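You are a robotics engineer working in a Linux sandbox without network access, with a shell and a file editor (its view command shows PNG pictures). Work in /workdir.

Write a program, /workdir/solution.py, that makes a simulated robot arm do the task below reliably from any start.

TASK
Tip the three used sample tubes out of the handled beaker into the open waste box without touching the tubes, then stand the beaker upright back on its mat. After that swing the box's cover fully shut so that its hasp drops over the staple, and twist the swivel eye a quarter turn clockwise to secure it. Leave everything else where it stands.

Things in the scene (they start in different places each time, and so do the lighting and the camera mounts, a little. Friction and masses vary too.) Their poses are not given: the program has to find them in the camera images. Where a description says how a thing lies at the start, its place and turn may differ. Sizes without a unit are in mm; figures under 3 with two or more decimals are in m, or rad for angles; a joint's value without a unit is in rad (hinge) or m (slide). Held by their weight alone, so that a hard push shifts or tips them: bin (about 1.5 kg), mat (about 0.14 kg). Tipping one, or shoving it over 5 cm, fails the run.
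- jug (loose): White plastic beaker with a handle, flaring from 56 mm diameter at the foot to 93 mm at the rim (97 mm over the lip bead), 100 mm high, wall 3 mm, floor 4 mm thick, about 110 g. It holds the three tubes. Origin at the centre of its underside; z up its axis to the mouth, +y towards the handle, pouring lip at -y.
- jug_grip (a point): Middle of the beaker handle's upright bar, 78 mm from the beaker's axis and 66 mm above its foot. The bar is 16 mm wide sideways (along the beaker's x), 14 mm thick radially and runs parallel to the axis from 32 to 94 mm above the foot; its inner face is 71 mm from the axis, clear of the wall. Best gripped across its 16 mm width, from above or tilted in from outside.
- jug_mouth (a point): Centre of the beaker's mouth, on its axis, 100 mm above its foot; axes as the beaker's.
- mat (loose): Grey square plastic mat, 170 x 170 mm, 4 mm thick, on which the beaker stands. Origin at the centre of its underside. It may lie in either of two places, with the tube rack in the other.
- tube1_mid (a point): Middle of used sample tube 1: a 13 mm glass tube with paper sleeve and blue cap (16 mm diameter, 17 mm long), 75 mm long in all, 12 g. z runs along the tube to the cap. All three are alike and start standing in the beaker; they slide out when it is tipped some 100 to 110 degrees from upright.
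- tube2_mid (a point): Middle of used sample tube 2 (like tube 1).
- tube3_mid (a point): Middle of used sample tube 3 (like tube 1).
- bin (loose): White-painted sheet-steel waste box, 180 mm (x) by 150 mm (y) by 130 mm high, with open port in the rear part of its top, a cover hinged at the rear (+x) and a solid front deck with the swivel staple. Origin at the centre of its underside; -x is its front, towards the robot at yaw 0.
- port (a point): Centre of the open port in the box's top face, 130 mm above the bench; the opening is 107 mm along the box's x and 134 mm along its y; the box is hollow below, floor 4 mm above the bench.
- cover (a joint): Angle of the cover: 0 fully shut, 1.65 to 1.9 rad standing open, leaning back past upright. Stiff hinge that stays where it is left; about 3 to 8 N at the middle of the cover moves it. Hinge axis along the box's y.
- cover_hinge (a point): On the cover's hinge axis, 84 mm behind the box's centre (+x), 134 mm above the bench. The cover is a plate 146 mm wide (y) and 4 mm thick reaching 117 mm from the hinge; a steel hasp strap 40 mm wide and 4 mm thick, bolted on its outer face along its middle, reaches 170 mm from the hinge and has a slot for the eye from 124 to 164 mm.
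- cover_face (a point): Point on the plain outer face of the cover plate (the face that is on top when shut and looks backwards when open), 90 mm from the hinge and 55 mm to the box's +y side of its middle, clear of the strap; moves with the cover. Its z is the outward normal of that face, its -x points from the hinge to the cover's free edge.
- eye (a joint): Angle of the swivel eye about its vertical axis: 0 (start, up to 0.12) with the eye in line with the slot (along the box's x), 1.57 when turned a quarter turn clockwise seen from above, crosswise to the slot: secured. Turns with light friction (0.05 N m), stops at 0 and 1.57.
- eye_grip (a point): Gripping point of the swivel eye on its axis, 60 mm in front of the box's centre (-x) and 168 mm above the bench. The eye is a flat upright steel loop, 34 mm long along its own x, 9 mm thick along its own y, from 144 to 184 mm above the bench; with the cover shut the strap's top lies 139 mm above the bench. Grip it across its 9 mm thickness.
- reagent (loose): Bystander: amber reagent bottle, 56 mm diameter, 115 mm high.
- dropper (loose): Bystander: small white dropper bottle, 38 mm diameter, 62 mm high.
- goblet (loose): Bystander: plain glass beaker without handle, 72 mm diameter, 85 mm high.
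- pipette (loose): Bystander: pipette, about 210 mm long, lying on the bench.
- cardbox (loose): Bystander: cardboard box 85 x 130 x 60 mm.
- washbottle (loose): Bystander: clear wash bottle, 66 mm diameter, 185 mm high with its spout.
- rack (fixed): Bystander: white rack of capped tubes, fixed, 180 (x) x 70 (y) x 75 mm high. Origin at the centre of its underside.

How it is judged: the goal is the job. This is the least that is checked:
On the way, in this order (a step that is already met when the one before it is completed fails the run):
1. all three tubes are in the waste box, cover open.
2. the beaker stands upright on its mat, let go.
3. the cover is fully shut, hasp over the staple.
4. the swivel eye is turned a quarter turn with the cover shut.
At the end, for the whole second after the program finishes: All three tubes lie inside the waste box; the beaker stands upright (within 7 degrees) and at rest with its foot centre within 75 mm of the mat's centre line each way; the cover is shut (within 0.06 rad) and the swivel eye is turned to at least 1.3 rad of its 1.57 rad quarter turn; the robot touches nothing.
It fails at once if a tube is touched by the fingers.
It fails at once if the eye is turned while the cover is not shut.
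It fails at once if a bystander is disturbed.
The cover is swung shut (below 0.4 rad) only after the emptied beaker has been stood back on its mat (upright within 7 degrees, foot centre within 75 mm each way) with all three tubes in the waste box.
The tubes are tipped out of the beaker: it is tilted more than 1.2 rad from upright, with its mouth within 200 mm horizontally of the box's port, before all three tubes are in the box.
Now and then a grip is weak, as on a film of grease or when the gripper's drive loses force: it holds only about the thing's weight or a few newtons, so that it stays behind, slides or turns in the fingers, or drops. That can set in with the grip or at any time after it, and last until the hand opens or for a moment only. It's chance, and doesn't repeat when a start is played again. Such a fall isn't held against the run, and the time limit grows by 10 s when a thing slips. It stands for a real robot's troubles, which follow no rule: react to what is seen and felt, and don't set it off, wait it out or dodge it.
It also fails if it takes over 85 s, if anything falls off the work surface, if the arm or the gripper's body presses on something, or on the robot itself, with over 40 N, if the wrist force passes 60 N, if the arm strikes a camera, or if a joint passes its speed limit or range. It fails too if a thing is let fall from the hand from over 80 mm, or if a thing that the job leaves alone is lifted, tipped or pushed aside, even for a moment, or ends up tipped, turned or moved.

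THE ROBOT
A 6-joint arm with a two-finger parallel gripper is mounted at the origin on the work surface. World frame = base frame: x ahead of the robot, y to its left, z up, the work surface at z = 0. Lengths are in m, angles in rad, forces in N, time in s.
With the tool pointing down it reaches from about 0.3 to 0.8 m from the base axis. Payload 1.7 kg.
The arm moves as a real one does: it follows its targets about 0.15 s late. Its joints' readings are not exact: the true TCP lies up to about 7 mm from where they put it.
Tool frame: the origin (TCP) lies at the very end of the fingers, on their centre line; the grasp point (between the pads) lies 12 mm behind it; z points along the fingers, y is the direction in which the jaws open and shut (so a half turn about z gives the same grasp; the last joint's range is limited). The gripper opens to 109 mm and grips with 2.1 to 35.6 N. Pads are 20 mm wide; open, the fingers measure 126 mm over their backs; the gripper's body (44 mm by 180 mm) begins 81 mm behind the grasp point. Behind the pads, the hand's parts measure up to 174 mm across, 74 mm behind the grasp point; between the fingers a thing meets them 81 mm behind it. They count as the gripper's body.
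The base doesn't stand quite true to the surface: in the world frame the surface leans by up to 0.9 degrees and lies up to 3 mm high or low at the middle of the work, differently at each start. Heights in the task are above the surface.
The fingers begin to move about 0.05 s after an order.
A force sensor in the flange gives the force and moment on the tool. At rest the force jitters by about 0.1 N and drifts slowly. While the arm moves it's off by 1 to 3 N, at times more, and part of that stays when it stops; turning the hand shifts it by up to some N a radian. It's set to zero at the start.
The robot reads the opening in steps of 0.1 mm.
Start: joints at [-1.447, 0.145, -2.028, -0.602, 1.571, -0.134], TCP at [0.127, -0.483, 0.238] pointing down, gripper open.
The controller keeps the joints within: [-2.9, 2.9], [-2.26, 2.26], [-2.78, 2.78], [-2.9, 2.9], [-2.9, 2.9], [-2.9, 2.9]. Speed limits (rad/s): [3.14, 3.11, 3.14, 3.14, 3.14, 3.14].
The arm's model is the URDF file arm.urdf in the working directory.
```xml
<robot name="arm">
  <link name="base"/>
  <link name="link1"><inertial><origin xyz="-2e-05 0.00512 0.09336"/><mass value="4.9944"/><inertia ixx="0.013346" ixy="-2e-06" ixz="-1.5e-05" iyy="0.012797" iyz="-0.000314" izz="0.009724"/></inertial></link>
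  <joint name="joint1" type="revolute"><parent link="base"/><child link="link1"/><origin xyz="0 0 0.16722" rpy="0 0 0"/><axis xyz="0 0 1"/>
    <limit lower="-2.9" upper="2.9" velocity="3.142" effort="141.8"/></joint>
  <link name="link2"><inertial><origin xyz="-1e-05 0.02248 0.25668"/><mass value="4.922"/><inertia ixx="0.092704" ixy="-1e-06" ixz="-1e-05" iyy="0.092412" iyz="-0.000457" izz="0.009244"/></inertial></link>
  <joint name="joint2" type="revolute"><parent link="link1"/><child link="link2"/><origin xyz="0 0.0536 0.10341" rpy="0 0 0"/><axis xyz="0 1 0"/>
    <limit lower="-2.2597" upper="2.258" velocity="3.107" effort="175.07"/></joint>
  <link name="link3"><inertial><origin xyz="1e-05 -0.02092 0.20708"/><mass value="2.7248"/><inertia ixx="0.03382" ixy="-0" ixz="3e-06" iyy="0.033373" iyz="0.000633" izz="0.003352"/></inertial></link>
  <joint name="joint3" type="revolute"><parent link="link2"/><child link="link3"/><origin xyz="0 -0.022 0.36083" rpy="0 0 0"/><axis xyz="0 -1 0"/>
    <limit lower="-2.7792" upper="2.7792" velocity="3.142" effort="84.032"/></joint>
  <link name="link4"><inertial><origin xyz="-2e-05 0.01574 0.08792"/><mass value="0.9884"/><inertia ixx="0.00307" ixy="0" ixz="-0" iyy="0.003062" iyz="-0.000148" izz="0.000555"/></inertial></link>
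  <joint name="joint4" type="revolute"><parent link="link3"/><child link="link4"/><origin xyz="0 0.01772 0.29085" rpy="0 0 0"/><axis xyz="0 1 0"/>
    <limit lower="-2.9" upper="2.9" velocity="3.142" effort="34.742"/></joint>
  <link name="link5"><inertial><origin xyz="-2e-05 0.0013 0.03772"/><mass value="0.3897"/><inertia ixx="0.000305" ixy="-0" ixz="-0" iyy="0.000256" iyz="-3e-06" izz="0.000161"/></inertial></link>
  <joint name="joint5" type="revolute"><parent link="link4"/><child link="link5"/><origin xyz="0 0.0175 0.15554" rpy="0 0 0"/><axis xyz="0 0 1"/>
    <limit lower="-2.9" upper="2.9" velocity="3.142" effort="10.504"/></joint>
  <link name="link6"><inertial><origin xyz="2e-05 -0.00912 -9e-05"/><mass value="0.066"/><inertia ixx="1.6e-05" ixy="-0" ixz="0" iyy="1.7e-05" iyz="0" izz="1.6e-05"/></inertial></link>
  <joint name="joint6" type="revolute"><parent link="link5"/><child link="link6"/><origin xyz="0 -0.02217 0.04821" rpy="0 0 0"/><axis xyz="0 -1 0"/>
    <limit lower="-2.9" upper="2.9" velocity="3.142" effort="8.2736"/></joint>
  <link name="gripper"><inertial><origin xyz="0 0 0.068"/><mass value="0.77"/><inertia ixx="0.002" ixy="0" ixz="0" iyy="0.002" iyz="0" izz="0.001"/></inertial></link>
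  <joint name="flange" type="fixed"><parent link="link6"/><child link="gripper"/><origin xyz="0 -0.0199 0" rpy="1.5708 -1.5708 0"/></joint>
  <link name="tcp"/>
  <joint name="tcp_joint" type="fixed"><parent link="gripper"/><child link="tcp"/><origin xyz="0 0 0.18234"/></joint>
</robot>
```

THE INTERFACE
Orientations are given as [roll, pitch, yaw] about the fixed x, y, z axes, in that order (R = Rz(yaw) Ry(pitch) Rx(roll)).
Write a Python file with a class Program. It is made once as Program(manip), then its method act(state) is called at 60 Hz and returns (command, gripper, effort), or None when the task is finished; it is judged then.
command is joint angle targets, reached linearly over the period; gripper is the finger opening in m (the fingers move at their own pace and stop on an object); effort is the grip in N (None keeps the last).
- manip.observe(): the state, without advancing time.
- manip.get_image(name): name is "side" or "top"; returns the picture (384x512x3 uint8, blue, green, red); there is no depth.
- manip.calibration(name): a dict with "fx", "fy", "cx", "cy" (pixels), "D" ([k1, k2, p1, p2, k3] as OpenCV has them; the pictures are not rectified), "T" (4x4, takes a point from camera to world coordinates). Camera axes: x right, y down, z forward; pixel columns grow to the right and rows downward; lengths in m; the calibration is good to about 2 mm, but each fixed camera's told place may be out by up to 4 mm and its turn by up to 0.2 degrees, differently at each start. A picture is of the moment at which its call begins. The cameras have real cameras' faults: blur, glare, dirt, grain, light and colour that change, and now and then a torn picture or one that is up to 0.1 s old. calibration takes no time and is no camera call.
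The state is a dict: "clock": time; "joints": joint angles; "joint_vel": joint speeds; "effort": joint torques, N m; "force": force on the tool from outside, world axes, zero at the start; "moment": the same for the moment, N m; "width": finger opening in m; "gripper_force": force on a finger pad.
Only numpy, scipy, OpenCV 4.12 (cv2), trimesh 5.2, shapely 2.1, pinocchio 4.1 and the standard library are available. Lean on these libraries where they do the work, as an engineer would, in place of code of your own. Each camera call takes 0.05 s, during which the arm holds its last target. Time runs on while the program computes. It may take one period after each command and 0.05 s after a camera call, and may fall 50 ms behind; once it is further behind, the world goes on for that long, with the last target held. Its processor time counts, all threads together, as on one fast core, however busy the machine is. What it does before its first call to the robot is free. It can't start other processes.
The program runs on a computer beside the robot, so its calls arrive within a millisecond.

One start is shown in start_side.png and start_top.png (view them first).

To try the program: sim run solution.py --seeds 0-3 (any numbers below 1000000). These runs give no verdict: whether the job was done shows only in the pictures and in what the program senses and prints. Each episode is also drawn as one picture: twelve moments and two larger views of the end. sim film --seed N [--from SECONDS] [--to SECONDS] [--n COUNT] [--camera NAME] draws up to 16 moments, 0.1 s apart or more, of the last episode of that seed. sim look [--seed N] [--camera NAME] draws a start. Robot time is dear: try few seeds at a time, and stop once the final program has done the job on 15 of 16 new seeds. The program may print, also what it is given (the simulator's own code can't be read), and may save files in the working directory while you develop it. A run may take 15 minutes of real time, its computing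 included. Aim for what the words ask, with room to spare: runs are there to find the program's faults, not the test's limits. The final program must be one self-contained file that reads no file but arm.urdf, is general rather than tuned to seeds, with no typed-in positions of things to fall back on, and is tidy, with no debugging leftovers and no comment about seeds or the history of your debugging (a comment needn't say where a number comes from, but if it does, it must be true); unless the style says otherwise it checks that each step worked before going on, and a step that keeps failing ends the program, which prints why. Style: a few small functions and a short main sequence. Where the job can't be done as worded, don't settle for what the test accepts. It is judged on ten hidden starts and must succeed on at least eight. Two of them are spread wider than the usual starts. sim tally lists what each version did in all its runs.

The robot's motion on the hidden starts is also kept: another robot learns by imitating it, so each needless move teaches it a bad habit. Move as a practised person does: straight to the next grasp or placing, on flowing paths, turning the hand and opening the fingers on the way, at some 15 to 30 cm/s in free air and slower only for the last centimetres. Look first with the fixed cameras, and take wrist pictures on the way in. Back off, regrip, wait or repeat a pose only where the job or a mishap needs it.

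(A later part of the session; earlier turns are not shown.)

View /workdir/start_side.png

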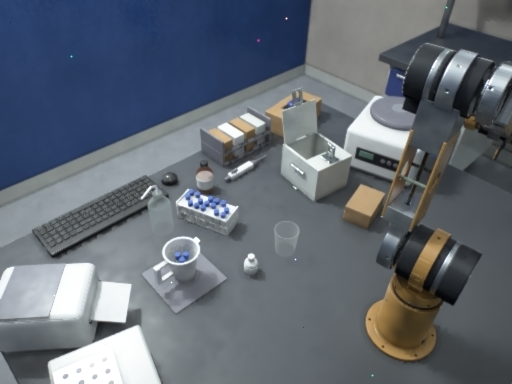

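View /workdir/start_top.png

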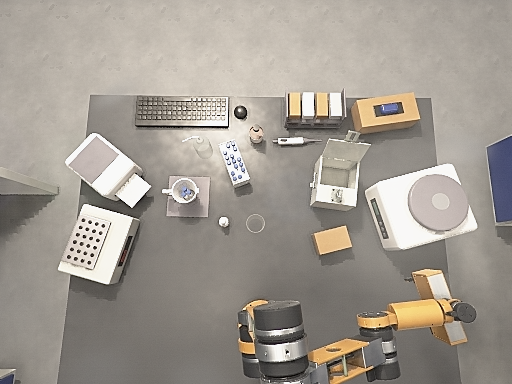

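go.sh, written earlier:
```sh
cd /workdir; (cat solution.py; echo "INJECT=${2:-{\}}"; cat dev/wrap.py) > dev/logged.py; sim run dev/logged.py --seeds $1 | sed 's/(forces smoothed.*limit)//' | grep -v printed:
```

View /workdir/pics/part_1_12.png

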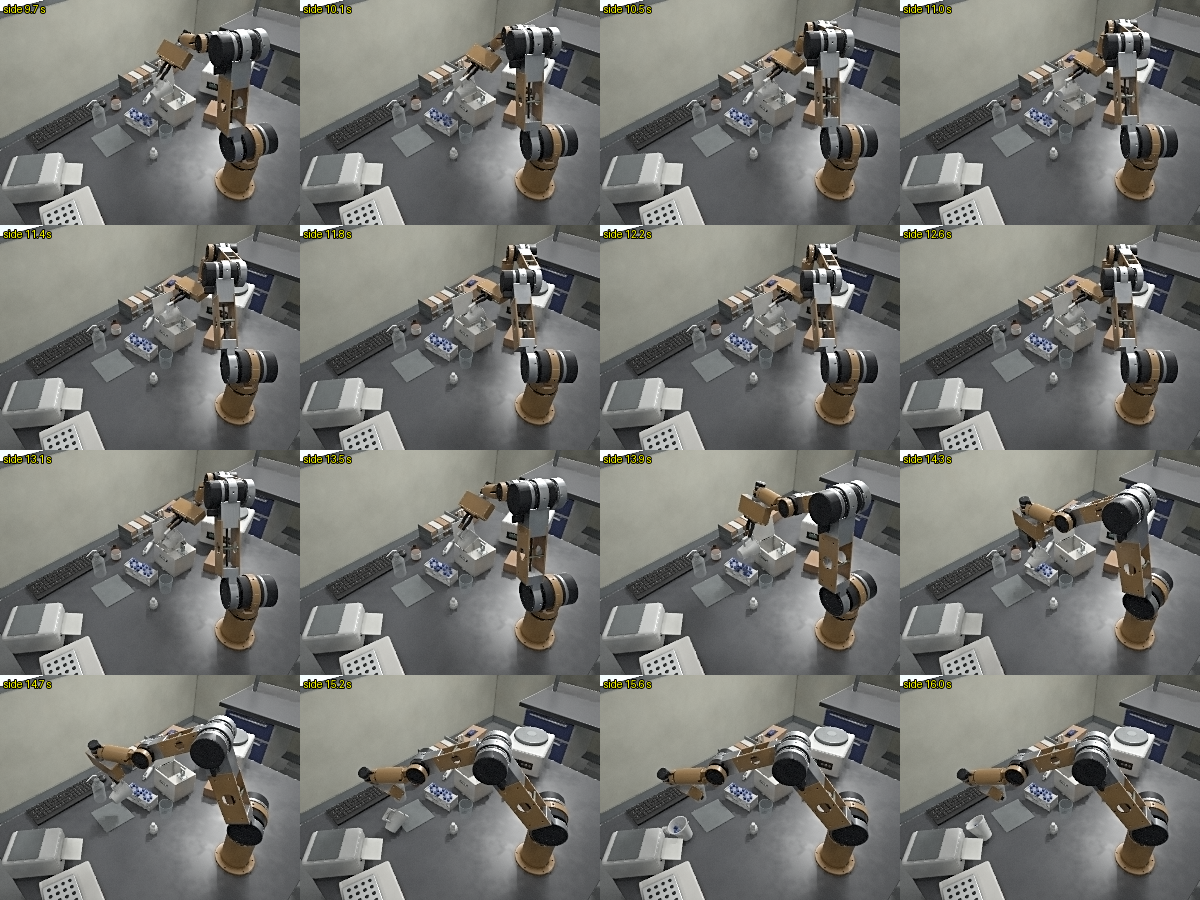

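```bash
cd /workdir; cat > dev/ed.py <<'E'
s=open('solution.py').read()
def rep(a,b):
    global s
    assert a in s,a; s=s.replace(a,b)
def cut(a,b,new):
    global s
    i=s.index(a); j=s.index(b,i) if b else len(s); s=s[:i]+new+s[j:]
def save(): open('solution.py','w').write(s)
E
PYTHONPATH=dev python3 - <<'E'
from ed import *
cut("    pitches, steps = np.arange(-7","# ---------------------------------------------------------------- planning",'''    pitches, steps = np.arange(-7, 12) * 0.13, np.linspace(-0.008, 0.008, 5)
    poses, scores = pitched(jug, pitches[:, None]), 0.04 * (abs(pitches) < 0.2)
    for v in views:
        shifts = pose(grid(steps, steps, 0) @ v.cal["T"][:3, :3].T)
        matches = [v.match(v.outline(jug_edges, near[1]), shifts @ near[:, None]) for near in np.array_split(poses, 6)]
        scores += np.vstack(matches).max(1) / len(views)
    pitch = pitches[scores.argmax()]
    return pitch if abs(pitch) > 0.2 else 0


''')
cut("        yield from self.carry(out,","    def stand_slipped",'''        yield from self.carry(out, lambda jug: jug[2, 2] < np.cos(0.36) and jug[2, 3] > 0.1)
        yield from self.hold(0.15)
        if self.pitch():
            raise Slip("the beaker turned in the fingers during the pour")
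        yield from self.carry(back, lambda jug: norm((jug - self.home)[:3, 3]) < 0.13)
        yield from self.hold(0.1)

    def carry(self, legs, glance_due):
        """Move with the beaker, minding the grip and glancing at it once; in doubt, stop for a proper look."""
        glanced, settled = False, 0
        for command in self.move(*legs, blend=0.7):
            jug = self.hand @ inv(self.grip)
            height = (self.hand - self.home @ self.grip)[2, 3]
            if not self.gripping(0.016):
                raise Slip("the handle is not held")
            if 0.006 < height < 0.07 and jug[2, 2] > 0.99 and self.weight(jug) < 0.6:
                raise Slip("the hand does not bear the beaker's weight")
            jolt = norm(self.moment() - 2 * self.moment(0.1) + self.moment(0.2))
            doubt = height > 0.04 and self.state["clock"] > settled and jolt > 0.5
            if not glanced and glance_due(jug):
                glanced, doubt, settled = True, doubt or self.pitch(["top"]), self.state["clock"] + 0.6
            if doubt:
                yield from self.hold(0.45)
                if self.pitch():
                    raise Slip("the beaker turned in the fingers")
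                settled = self.state["clock"] + 0.8
            yield command

''')
rep("[(raised(T, 0.025), 0.18) for T in [fk(self.q), *passed[::-1]]], (route[0], 0.18))","[(raised(T, 0.025), 0.14) for T in [fk(self.q), *passed[::-1]]], (route[0], 0.14), blend=1)")
cut("    def twist(",None,'''    def side_push(self, free):
        """The level force on the fingertips, from the change of the moment, which is quieter than the force."""
        return np.cross(Z, self.moment() - free) / 0.17

    def centre_on_eye(self):
        """Close until a finger touches the eye, then shift to put it midway between the pads. Returns the shift."""
        free, across = self.moment(), self.hand[:3, 1]
        for self.opening in np.arange(self.opening, 0.008, -0.0008):
            yield self.q, self.opening, self.effort
            push = self.side_push(free) @ across
            if abs(push) > 0.8:
                shift = pose(np.sign(push) * across * (self.state["width"] - 0.009) / 2)
                yield from self.move((shift @ fk(self.q), 0.06), blend=0.2)
                return shift
        return pose()

    def twist(self, grasp, start, free):
        """Turn the gripped eye to its stop, giving way sideways so as not to shove the box. Returns the eased grasp."""
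        for phase in np.linspace(0, np.pi, 120):
            share = (1 - np.cos(phase)) / 2
            # The sensor's offset fades as the hand turns back to about where it was zeroed.
            push = np.clip(self.side_push((1 - share) * free), -4, 4)
            grasp = pose(0.0015 * np.sin(phase) * push / 60) @ grasp
            self.q = ik(grasp @ pose(turn=(start + share * (1.55 - start)) * Z), self.q)
            yield self.q, self.opening, self.effort
        yield from self.hold(0.1)
        return grasp

    def turn_eye(self):
        self.opening, start, grasp = 0.036, 0.05, self.find_eye()
        yield from self.move((raised(fk(self.q), 0.018), 0.1), (grasp @ pose(turn=start * Z), 0.12), blend=0.35)
        free = self.moment()
        grasp = (yield from self.centre_on_eye()) @ grasp
        for _ in range(TRIES):
            yield from self.jaws(0, 15)
            if self.state["width"] < 0.005:
                raise Failure("the eye is not between the fingers")
            grasp = yield from self.twist(grasp, start, free)
            if self.gripping(0.009):                # an eye that lags the hand holds the jaws apart
                yield from self.jaws(0.03, 15)
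                yield from self.move((raised(fk(self.q), 0.06), 0.2), blend=0.35)
                return
            print("Slip: the eye did not follow the hand")
            start = 0.6
            yield from self.jaws(0.05, 15)
            yield from self.move((grasp @ pose(turn=start * Z), 0.12), blend=0.35)
        raise Failure("the eye could not be turned")
''')
save()
E
bash dev/go.sh 1-8; python3 dev/an.py 8; sim tally | tail -2;  python3 -c "
import cv2,numpy as np; cv2.imwrite('pics/z.png',np.vstack([cv2.imread('pics/plot.png')[:990],cv2.imread('pics/end.png')]))"
```

View /workdir/pics/z.png

```text
seed 1: ran (32.42 s, 1.51 s of it while the program computed)
  peaks : {'wrist_N': 14.59, 'joint_speed': 0.51}
    0.229246 take_@0.0 pour_@7.2 pitcht@9.5=-0.52 pitch@10.0=0.00 pitch@13.2=0.00 pitcht@17.3=0.00 inspe@19.3 shut_@19.3 turn_@25.8 eye[ 4.  0. -8.] Wmin 1.20
seed 2: ran (31.27 s, 0.88 s of it while the program computed)
  peaks : {'wrist_N': 17.71, 'joint_speed': 0.51}
    0.219360 take_@0.0 pour_@6.5 pitcht@8.9=-0.65 pitch@9.4=0.00 pitch@12.5=0.00 pitcht@16.3=0.00 inspe@18.2 shut_@18.2 turn_@24.8 eye[-1. -1. -8.] Wmin 1.03
seed 3: ran (37.58 s, 1.75 s of it while the program computed)
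  peaks : {'wrist_N': 20.45, 'joint_speed': 0.51}
    Slip: the hand does not bear the beaker's weight
    0.216723 take_@0.0 pour_@6.6 stand@7.2 inspe@8.5 take_@9.8 pour_@12.2 pitcht@14.6=0.00 pitch@17.7=0.00 pitcht@21.3=0.00 inspe@23.2 shut_@24.4 turn_@31.0 eye[ 3. -0. -9.] Wmin 0.58
seed 4: ran (29.68 s, 1.2 s of it while the program computed)
  peaks : {'wrist_N': 20.54, 'joint_speed': 0.51}
    0.225254 take_@0.0 pour_@6.6 pitcht@8.7=0.00 pitch@11.8=0.00 pitcht@15.2=0.00 inspe@17.1 shut_@17.1 turn_@23.2 eye[-10.   2.  -1.] Wmin 0.99
seed 5: ran (28.06 s, 1.36 s of it while the program computed)
  peaks : {'wrist_N': 15.65, 'joint_speed': 0.51}
    0.222385 take_@0.0 pour_@6.2 pitcht@7.9=0.00 pitch@10.9=0.00 pitcht@13.7=0.00 inspe@15.6 shut_@15.6 turn_@21.6 eye[ 1.  2. -9.] Wmin 1.26
seed 6: ran (29.18 s, 1.32 s of it while the program computed)
  peaks : {'wrist_N': 18.26, 'joint_speed': 0.51}
    0.263887 take_@0.0 pour_@6.1 pitcht@8.2=0.00 pitch@11.3=0.00 pitcht@14.5=0.00 inspe@16.4 shut_@16.4 turn_@22.7 eye[ 5. -0. -3.] Wmin 1.36
seed 7: ran (30.2 s, 0.72 s of it while the program computed)
  peaks : {'wrist_N': 14.18, 'joint_speed': 0.51}
    0.201417 take_@0.0 pour_@6.0 pitcht@8.2=0.00 pitch@11.4=0.00 pitcht@15.1=0.00 inspe@17.0 shut_@17.0 turn_@23.8 eye[ 3.  3. -6.] Wmin 1.26
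seed 8: ran (29.53 s, 1.9 s of it while the program computed)
  peaks : {'wrist_N': 17.98, 'joint_speed': 0.51}
    0.250814 take_@0.0 pour_@7.0 pitcht@9.0=0.00 pitch@11.9=0.00 pitcht@15.2=0.00 inspe@17.1 shut_@17.1 turn_@23.1 eye[ 1.  0. -5.] Wmin 1.64
seed 1 drawn, picture: /workdir/pics/film_46_1.png
seed 2 drawn, picture: /workdir/pics/film_46_2.png
seed 3 drawn, picture: /workdir/pics/film_46_3.png
seed 4 drawn, picture: /workdir/pics/film_46_4.png
seed 5 drawn, picture: /workdir/pics/film_46_5.png
seed 6 drawn, picture: /workdir/pics/film_46_6.png
seed 7 drawn, picture: /workdir/pics/film_46_7.png
seed 8 drawn, picture: /workdir/pics/film_46_8.png
8 run
0.225254 box moved [-10. -16.] 0.06 jug score 0.55/0.59 blue 0.026/0.234 [0.6  0.34] 0.59 [ 0.47 -0.11] -0.17
0.229246 box moved [-3. 18.] 0.0 jug score 0.33/0.37 blue 0.003/0.141 [0.41 0.36] -0.08 [ 0.58 -0.15] 0.16
0.219360 box moved [ 7. 13.] -0.05 jug score 0.43/0.47 blue 0.035/0.268 [0.59 0.34] 0.54 [ 0.47 -0.21] -0.17
0.216723 box moved [ 4. 10.] -0.051 jug score 0.47/0.52 blue 0.018/0.186 [0.4  0.35] -0.03 [ 0.44 -0.19] 0.03
0.263887 box moved [ 7. 10.] -0.06 jug score 0.37/0.46 blue 0.018/0.228 [0.56 0.17] -0.21 [ 0.44 -0.22] -0.04
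0.222385 box moved [3. 7.] -0.0 jug score 0.52/0.44 blue 0.019/0.168 [0.65 0.05] -0.01 [ 0.55 -0.17] -0.11
0.201417 box moved [8. 9.] -0.048 jug score 0.50/0.50 blue 0.037/0.203 [0.45 0.27] 0.81 [ 0.57 -0.18] -0.14
0.250814 box moved [3. 8.] -0.0 jug score 0.58/0.52 blue 0.039/0.242 [0.59 0.12] 0.0 [ 0.48 -0.25] 0.12
version 8, dev/logged.py: 8 runs, on seeds 1-8; peak wrist force 20 N, highest fall 71 mm, largest shift of a thing to be left alone 0 mm
The program as it stands hasn't run.
```

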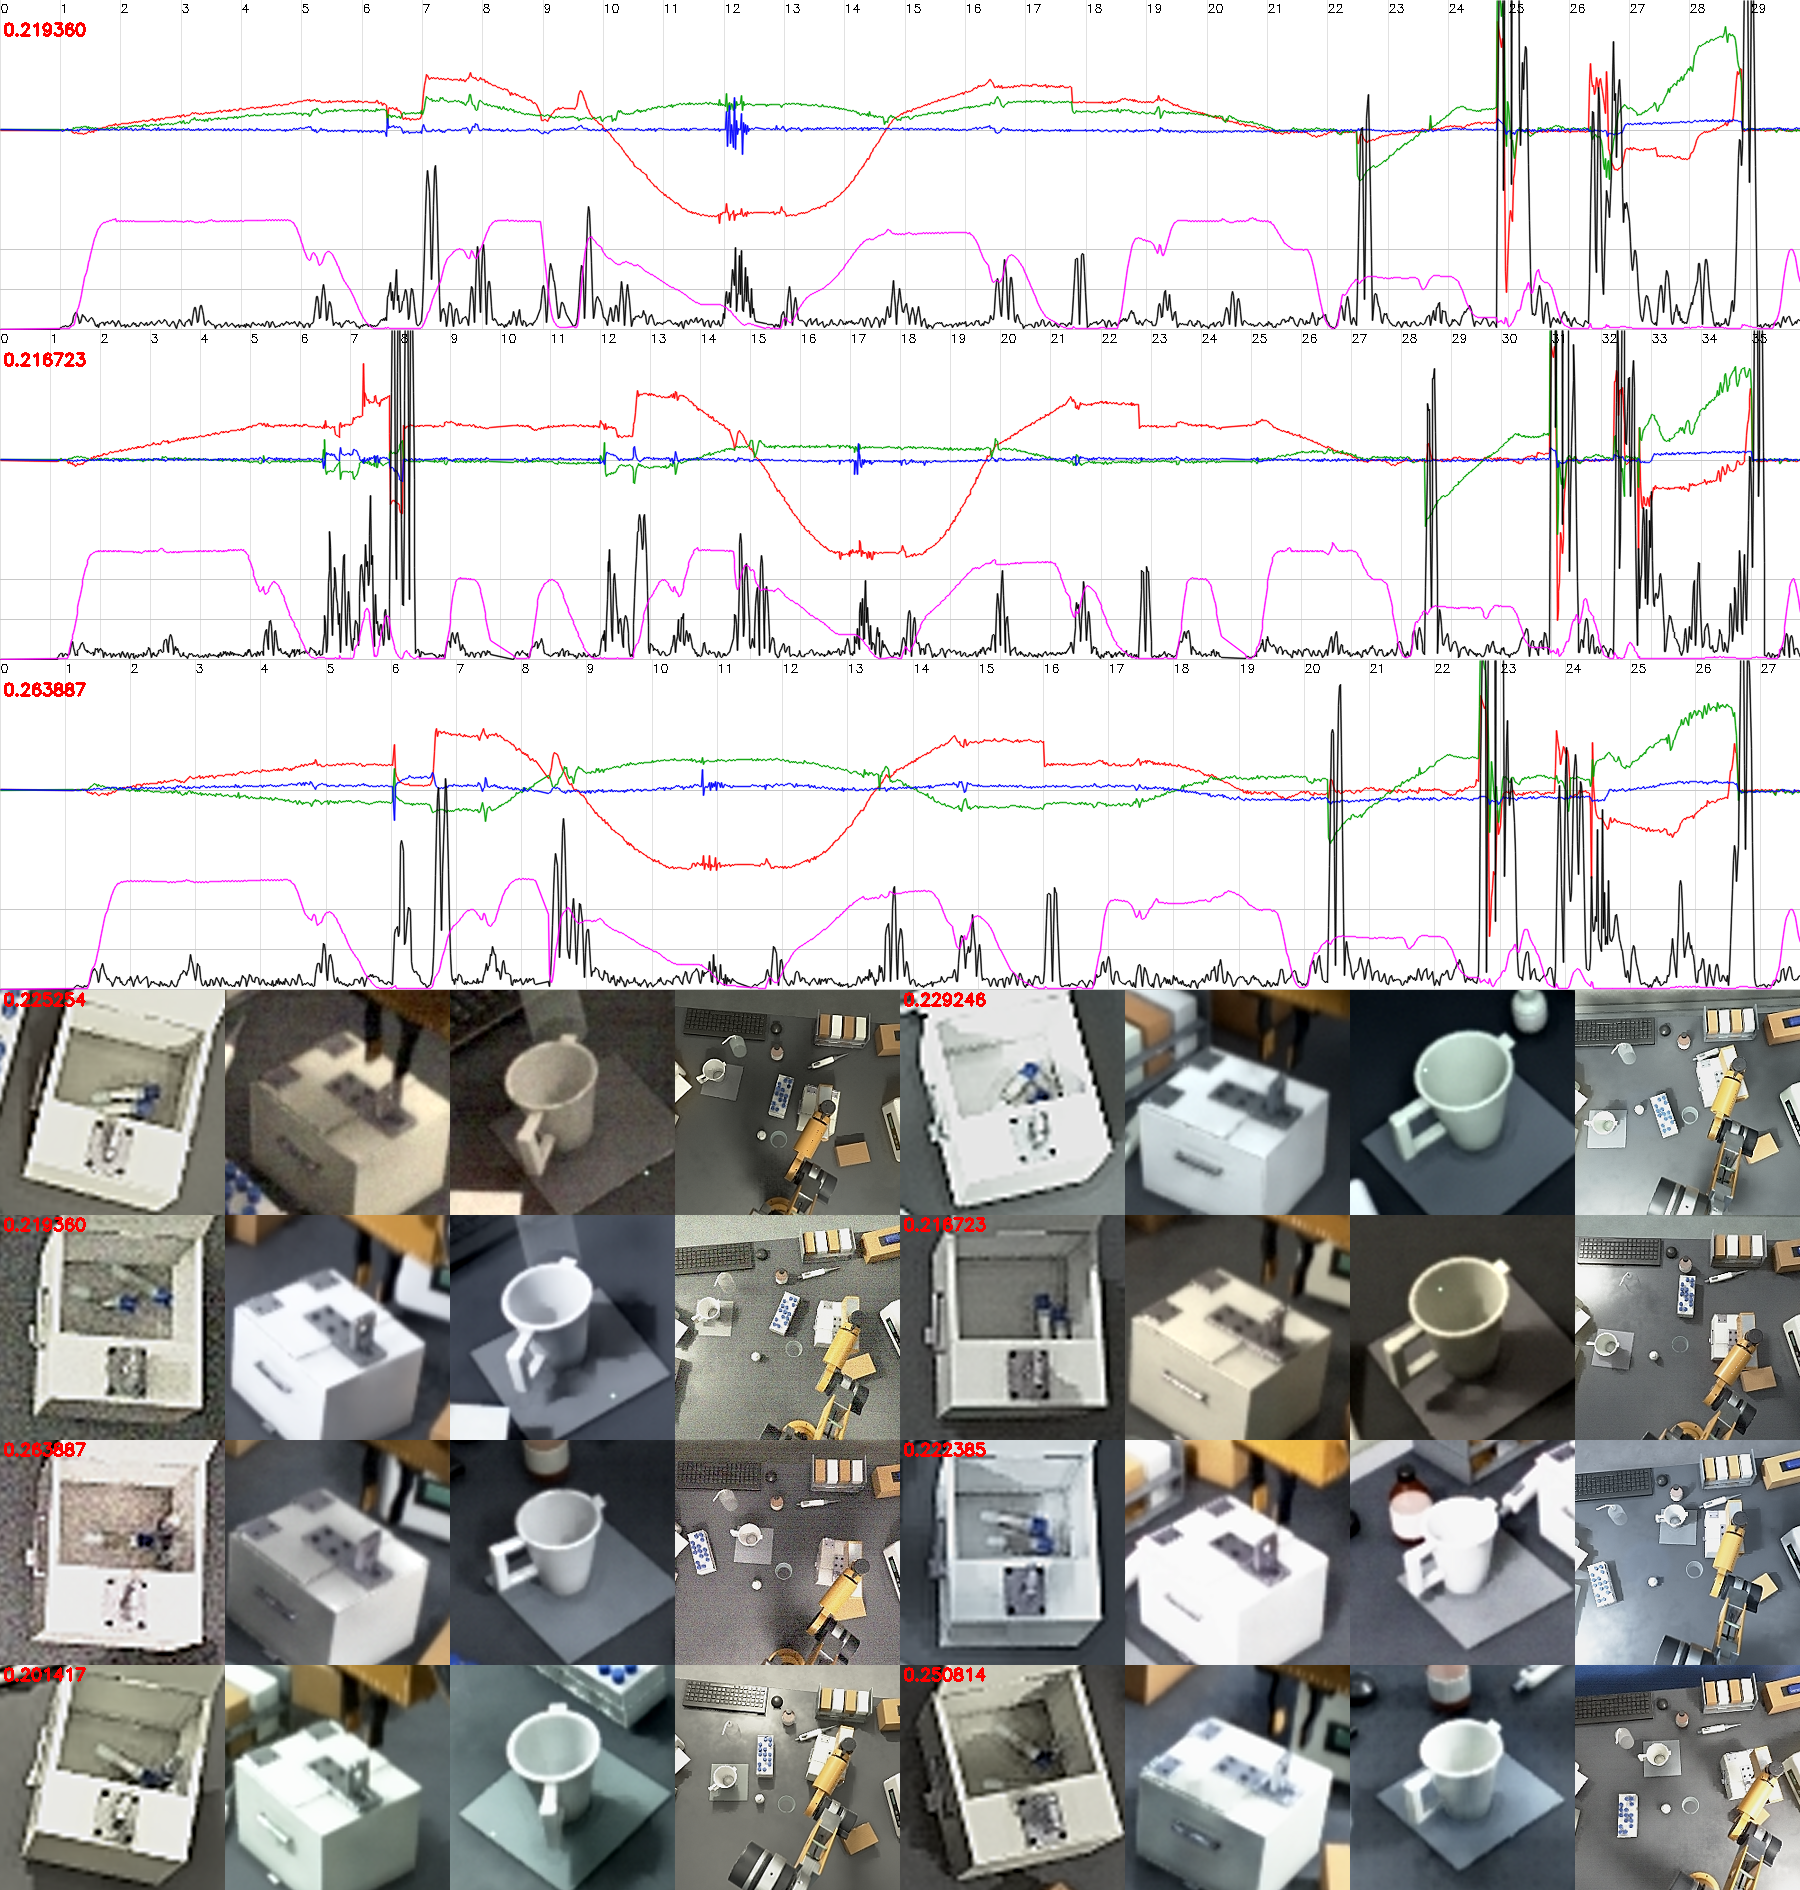

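```bash
cd /workdir; cat > dev/ey.py <<'E'
import sys; sys.path.insert(0,'dev')
from an import *
E=np.vstack([rectangle(-.022,.022,.09,z) for z in(-.181,-.101)]+[line((x,y,-.181),(x,y,-.101)) for x in(-.022,.022) for y in(-.09,.09)])
hand_edges=lambda c: unhidden(E,c,lambda x,y,z:(abs(x)<.022)&(abs(y)<.09)&(z>-.181)&(z<-.101))
for f in sorted(glob.glob('data/r_*'),key=os.path.getmtime)[-int(sys.argv[1]):]:
    d=pickle.load(open(f,'rb')); B=d['box']; P=[p for p in d['pics'] if p[0]=='turn_eye']
    if not P: continue
    v=view(d,'turn_eye','top',0); H=fk(P[0][2]['joints']); h=raised(H,.139-H[2,3]); o=lambda T,R,p=EYE:(1000*(apply(T,p)-apply(R,p))[:2]).round(0)
    T0=view(d,'start','top'); b0=refine([T0],box_edges,B)[1]; s0=refine([view(d,'start','side')],box_edges,B)[1]
    L=[l for l in d['log'] if l[0]=='turn_eye' and l[2]]; op=np.array([l[2][1] for l in L]); i=np.argmax(op==0); j=i+np.argmax(op[i:]>0); k=np.argmax(op<.0355); pos=lambda i:1000*apply(inv(B),fk(L[i][2][0])[:3,3])[:2]
    j0=refine([T0],jug_edges,d['home'])[1]; j1=refine([view(d,'inspect_beaker','top')],jug_edges,d['home'])[1]
    print(f[7:15],'now',o(refine([v],box_edges,B)[1],b0),'hand',o(refine([v],hand_edges,h)[1],h,0*Z)-o(b0,B),'handle',o(j1,j0,HOLD),'at',pos(k).round(),'w %.1f'%(op[i-1]*1000),'shift',(pos(i)-pos(k)).round(1),'ease',(pos(j)-pos(i)).round(1),'end side',o(refine([view(d,'end','side')],box_edges,s0,.02)[1],s0),'top',o(refine([view(d,'end','top')],box_edges,b0,.02)[1],b0))
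E
python3 dev/ey.py 8; python3 - <<'E'
import sys; sys.path.insert(0,'dev')
from an import *
d=pickle.load(open('data/r_0.219360.pkl','rb'));B=d['box']
for ph,s,c in [l for l in d['log'] if l[0]=='turn_eye' and l[2]][50:250:5]: print('%.2f'%s['clock'],1000*apply(inv(B),fk(c[0])[:3,3]),1000*apply(inv(B),fk(s['joints'])[:3,3]),s['force'],s['moment'],'%.1f %.1f'%(s['width']*1000,s['gripper_force']))
d=pickle.load(open('data/r_0.216723.pkl','rb'))
for ph,s,c in d['log'][::3]:
    if 6.4<s['clock']<7.6: print('%.2f'%s['clock'],1000*fk(s['joints'])[2,3].round(4),s['moment'],'%.1f %.1f'%(s['width']*1000,s['gripper_force']))
E
python3 dev/pp.py data/r_0.229246.pkl data/r_0.219360.pkl data/r_0.263887.pkl data/r_0.225254.pkl
```

```text
0.225254 now [-10.   4.] hand [12. -4.] handle [4. 1.] at [-70.   2.] w 30.4 shift [  0.7 -12.6] ease [1.1 0.7] end side [ -8. -21.] top [-10. -19.]
0.229246 now [3. 1.] hand [0. 4.] handle [-17.  -9.] at [-56.   0.] w 11.2 shift [0.1 3.2] ease [-2.  -3.6] end side [1. 7.] top [10. 15.]
0.219360 now [-1. -1.] hand [7. 5.] handle [13.  3.] at [-61.  -1.] w 10.4 shift [0.1 2.8] ease [-3.9 -2.9] end side [ 8. 12.] top [ 9. 24.]
0.216723 now [ 3. -1.] hand [ 3. -4.] handle [ 4. -4.] at [-57.  -0.] w 21.6 shift [0.5 8.4] ease [-4.5 -2.5] end side [ 3. 12.] top [ 7. 11.]
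0.263887 now [ 5. -1.] hand [ 3. -4.] handle [ 3. -5.] at [-55.  -0.] w 26.4 shift [ 0.6 10.8] ease [-4.3 -3.8] end side [ 6. 12.] top [ 9. 15.]
0.222385 now [1. 1.] hand [0. 1.] handle [ 6. -4.] at [-59.   2.] w 11.2 shift [0.1 3.2] ease [-1.2 -3.1] end side [4. 5.] top [2. 9.]
0.201417 now [4. 2.] hand [3. 0.] handle [6. 1.] at [-57.   3.] w 11.2 shift [0.1 3.2] ease [-2.9 -1.7] end side [ 6. 16.] top [12. 11.]
0.250814 now [1. 0.] hand [ 1. -2.] handle [ 3. -3.] at [-59.   0.] w 29.6 shift [ 0.6 12.3] ease [-3.3 -3. ] end side [4. 4.] top [5. 9.]
25.69 [-60.29  -0.86 149.22] [-48.58  -0.64 149.13] [0.08 1.05 1.09] [-0.01  0.03 -0.  ] 36.0 0.0
25.77 [-60.9   -0.86 149.21] [-55.74  -0.76 149.3 ] [-0.39  1.02  0.33] [-0.02  0.04  0.  ] 36.0 0.0
25.86 [-60.91  -0.86 149.21] [-59.22  -0.93 149.58] [ 0.14  0.96 -0.12] [-0.    0.03 -0.02] 36.0 0.0
25.94 [-60.91  -0.86 149.21] [-60.32  -0.96 149.43] [0.31 1.02 0.18] [-0.03  0.01  0.01] 34.2 0.0
26.02 [-60.91  -0.86 149.21] [-60.6   -0.84 149.24] [0.53 1.15 0.23] [-0.02  0.01 -0.01] 30.7 0.0
26.11 [-60.91  -0.86 149.21] [-60.7   -0.79 149.18] [0.41 0.95 0.18] [-0.02  0.01  0.  ] 26.6 0.0
26.19 [-60.91  -0.86 149.21] [-60.78  -0.75 149.13] [0.63 0.92 0.26] [-0.01  0.01 -0.  ] 22.8 0.0
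26.27 [-60.91  -0.86 149.21] [-60.83  -0.73 149.1 ] [0.33 1.02 0.29] [-0.02  0.02 -0.  ] 18.7 0.0
26.36 [-60.9   -0.84 149.21] [-60.77  -0.36 149.03] [0.44 5.   1.29] [ 0.66  0.03 -0.  ] 14.7 1.6
26.44 [-60.84   0.59 149.21] [-60.78  -0.31 149.01] [0.73 3.23 1.76] [ 0.4  -0.05 -0.01] 11.3 1.1
26.52 [-60.79   1.97 149.21] [-60.78  -0.29 149.01] [0.92 3.69 1.91] [ 0.52 -0.08 -0.  ] 10.5 1.4
26.61 [-60.79   1.98 149.21] [-60.94  -0.22 149.08] [ 2.05  2.07 -0.12] [ 0.17 -0.28 -0.01] 10.4 0.7
26.69 [-60.79   1.98 149.21] [-61.21  -0.03 149.1 ] [ 1.47 -0.89 -1.81] [-0.26 -0.24 -0.04] 9.0 15.0
26.77 [-60.77   1.97 149.21] [-61.28   0.2  149.09] [ 0.02 -1.78 -0.77] [-0.4   0.02 -0.04] 9.0 15.0
26.86 [-60.77   1.92 149.21] [-61.26   0.59 149.09] [-1.43 -1.83 -0.16] [-0.37  0.2  -0.03] 9.0 15.0
26.94 [-60.8    1.84 149.21] [-61.19   1.02 149.09] [-1.74 -0.86 -0.29] [-0.2   0.24  0.06] 9.0 15.0
27.02 [-60.85   1.77 149.21] [-61.1    1.35 149.1 ] [-1.25 -0.77 -1.04] [-0.19  0.22  0.06] 8.8 15.0
27.11 [-60.9    1.69 149.21] [-61.06   1.47 149.1 ] [-1.06 -0.58 -1.  ] [-0.19  0.17  0.05] 8.8 15.0
27.19 [-60.95   1.59 149.21] [-61.06   1.47 149.1 ] [-0.44 -0.93 -1.45] [-0.2   0.16  0.07] 8.8 15.0
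27.27 [-61.     1.47 149.21] [-61.07   1.47 149.11] [-0.94 -0.46 -1.4 ] [-0.2   0.19  0.06] 8.8 15.0
27.36 [-61.09   1.35 149.21] [-61.07   1.47 149.11] [-1.35  0.22 -1.72] [-0.19  0.23  0.05] 8.8 15.0
27.44 [-61.2    1.2  149.21] [-61.09   1.47 149.1 ] [-1.42 -1.11 -1.24] [-0.21  0.22  0.06] 8.8 15.0
27.52 [-61.31   1.02 149.21] [-61.18   1.51 149.1 ] [-1.   -1.16 -0.37] [-0.25  0.25  0.06] 8.8 15.0
27.61 [-61.47   0.81 149.21] [-61.28   1.54 149.1 ] [-2.06 -1.98 -0.49] [-0.26  0.36  0.07] 8.8 15.0
27.69 [-61.7    0.58 149.21] [-61.36   1.56 149.1 ] [-1.59 -1.    0.37] [-0.26  0.42  0.07] 8.8 15.0
27.77 [-61.97   0.33 149.21] [-61.47   1.61 149.1 ] [-1.41 -1.54  0.54] [-0.27  0.45  0.07] 8.8 15.0
27.86 [-62.27   0.09 149.21] [-61.63   1.67 149.1 ] [-2.62 -1.34  0.89] [-0.28  0.53  0.09] 8.8 15.0
27.94 [-62.58  -0.17 149.21] [-61.82   1.76 149.1 ] [-2.18 -0.49  1.05] [-0.29  0.56  0.07] 8.8 15.0
28.02 [-62.93  -0.41 149.21] [-62.02   1.85 149.11] [-2.01 -1.25  0.72] [-0.22  0.62  0.08] 8.8 15.0
28.11 [-63.29  -0.6  149.21] [-62.32   1.76 149.1 ] [-3.48 -0.6   3.02] [-0.1   0.78  0.09] 8.8 15.0
28.19 [-63.65  -0.71 149.21] [-62.7    1.56 149.1 ] [-3.56 -0.46  2.84] [-0.04  0.85  0.09] 8.8 15.0
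28.27 [-63.97  -0.78 149.21] [-63.08   1.4  149.09] [-3.41 -0.94  3.42] [-0.01  0.88  0.1 ] 8.8 15.0
28.36 [-64.24  -0.83 149.21] [-63.43   1.3  149.09] [-3.41 -0.49  3.56] [-0.    0.9   0.09] 8.8 15.0
28.44 [-64.45  -0.87 149.21] [-63.75   1.23 149.09] [-2.93  0.03  2.63] [0.01 0.91 0.1 ] 9.0 15.0
28.52 [-64.61  -0.89 149.21] [-64.02   1.19 149.09] [-3.28 -0.05  3.02] [0.04 0.94 0.09] 9.0 15.0
28.61 [-64.7   -0.9  149.21] [-64.23   1.17 149.1 ] [-3.41  0.12  2.95] [0.04 0.96 0.09] 9.0 15.0
28.69 [-64.72  -0.9  149.21] [-64.38   1.15 149.1 ] [-3.08 -0.08  3.22] [0.08 0.95 0.1 ] 9.0 15.0
28.77 [-64.72  -0.9  149.21] [-64.47   1.09 149.09] [-2.99  2.35  3.62] [0.5  0.81 0.09] 9.0 15.0
28.86 [-64.72  -0.9  149.21] [-64.49   0.89 149.09] [-0.73  2.83  2.33] [0.61 0.48 0.09] 9.0 15.0
28.94 [-64.72  -0.9  149.21] [-64.45   0.16 149.31] [-0.25 -0.35  0.09] [-0.    0.01  0.01] 16.4 0.0
6.42 66.4 [ 0.33 -0.01  0.  ] 25.3 0.0
6.47 66.19999999999999 [ 0.36  0.01 -0.02] 17.6 0.1
6.53 66.19999999999999 [ 0.32 -0.14  0.08] 15.9 34.8
6.58 66.19999999999999 [ 0.33 -0.11  0.06] 15.9 34.7
6.62 66.19999999999999 [ 0.33 -0.11  0.07] 15.9 34.7
6.67 66.19999999999999 [ 0.33 -0.1   0.05] 15.9 34.7
6.72 66.10000000000001 [ 0.25 -0.06  0.01] 15.9 34.8
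6.78 66.10000000000001 [ 0.23 -0.02 -0.  ] 15.9 34.8
6.83 66.0 [ 0.33 -0.13  0.07] 15.7 35.0
6.88 66.0 [ 0.34 -0.11  0.05] 15.7 35.0
6.92 66.0 [ 0.35 -0.11  0.05] 15.7 35.0
6.97 66.0 [ 0.35 -0.11  0.05] 15.7 35.0
7.03 66.0 [ 0.36 -0.12  0.06] 15.7 35.0
7.08 66.0 [ 0.41 -0.19  0.11] 15.7 35.0
7.12 66.4 [ 0.42 -0.15  0.1 ] 15.7 35.0
7.17 68.0 [ 0.43 -0.07  0.03] 15.7 35.0
7.22 71.3 [ 0.44 -0.02 -0.  ] 15.7 35.0
7.28 76.1 [ 0.53 -0.04  0.02] 15.7 35.0
7.33 82.0 [ 0.61 -0.02 -0.01] 15.7 35.0
7.38 87.9 [ 0.57 -0.03  0.  ] 15.7 35.0
7.42 91.89999999999999 [ 0.57 -0.05  0.02] 15.7 35.0
7.47 93.10000000000001 [ 0.6  -0.06  0.04] 15.7 35.0
7.53 92.89999999999999 [ 0.59 -0.07  0.04] 15.7 35.0
7.58 91.7 [ 0.58  0.01 -0.02] 15.7 35.0
data/r_0.229246.pkl
  9.5  top tilt 0.36 26 30 29 30 30 23 21 [24] 25 22 20 21 19 14  9  6  8 13 12 ms 25 15
 10.0 side tilt 0.42  8 13 13 14 20 24 29 [29] 27 26 27 18 11  9  8  9  8  7  6 ms 12 8
 10.0  top tilt 0.42 25 28 31 29 32 32 29 [31] 26 19 13  5  1  1  0 -2 -1  0  0 ms 9 6
 13.2 side tilt 2.09  5  5  7 10 14 19 25 [25] 19 15 11  9  9 14 12  5  3  2  2 ms 8 6
 13.2  top tilt 2.09  5  4  8 11 17 20 21 [23] 27 29 27 20 17 12 12 16 18 21 18 ms 8 8
 17.3  top tilt 0.03  3 -2 -1  2  2  7  8 [10]  9  9  8  5  4  2 -1 -2 -1  0  2 ms 7 6
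data/r_0.219360.pkl
  8.9  top tilt 0.36 18 21 12  7  6  8  6 [ 9] 11 13 16 15 12  9  3  3  5 10 10 ms 8 8
  9.4 side tilt 0.42 -1 -2  0  2  5  1  7 [ 8] 10  9 18 18 12  9  7  7  6  3  2 ms 7 6
  9.4  top tilt 0.42  7  9  8 10 10 11 11 [13] 17 14  9  4  3  2 -1  0 -1 -5  0 ms 8 6
 12.5 side tilt 2.09  0  0  3  8  2  7 23 [33] 24 11  4  1  6  7  7  3  5  4  5 ms 7 7
 12.5  top tilt 2.09 10  9 10 11 13 13 16 [21] 21 14 12  9  7  6  7 11 14 16 15 ms 9 7
 16.3  top tilt 0.03 10 11 12 11 17 27 35 [34] 23 17 12 10  8  8  5  5  5  8 12 ms 10 6
data/r_0.263887.pkl
  8.2  top tilt 0.37 14 19 25 27 31 29 30 [28] 23 19 16  9  2  2  1  0  0 -1  1 ms 9 8
 11.3 side tilt 2.09  2  3  7  8  9 15 26 [26] 17  6  4  3 11 14 13  6  5  5  9 ms 8 6
 11.3  top tilt 2.09  9 10 11 13 17 22 28 [28] 28 29 27 23 18 17 15 17 17 20 17 ms 8 7
 14.5  top tilt 0.04  5  3  6  8 13 26 31 [32] 31 28 23 20 19 16 15 13 13 11 13 ms 8 8
data/r_0.225254.pkl
  8.7  top tilt 0.37 14 20 24 30 36 36 42 [45] 42 40 36 26 17 14  9  9 10 13  7 ms 8 7
 11.8 side tilt 2.09  5  6  9  6  5  9 19 [23] 12  7 -1  1  3  4  4  1  0  1  1 ms 8 6
 11.8  top tilt 2.09  4  1  0  5 11 17 27 [34] 32 27 19 12 10 11 11 12 10 10 12 ms 7 11
 15.2  top tilt 0.04  9  8 11 13 17 28 37 [42] 28 24 19 20 21 22 18 15 14 16 16 ms 7 6
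```

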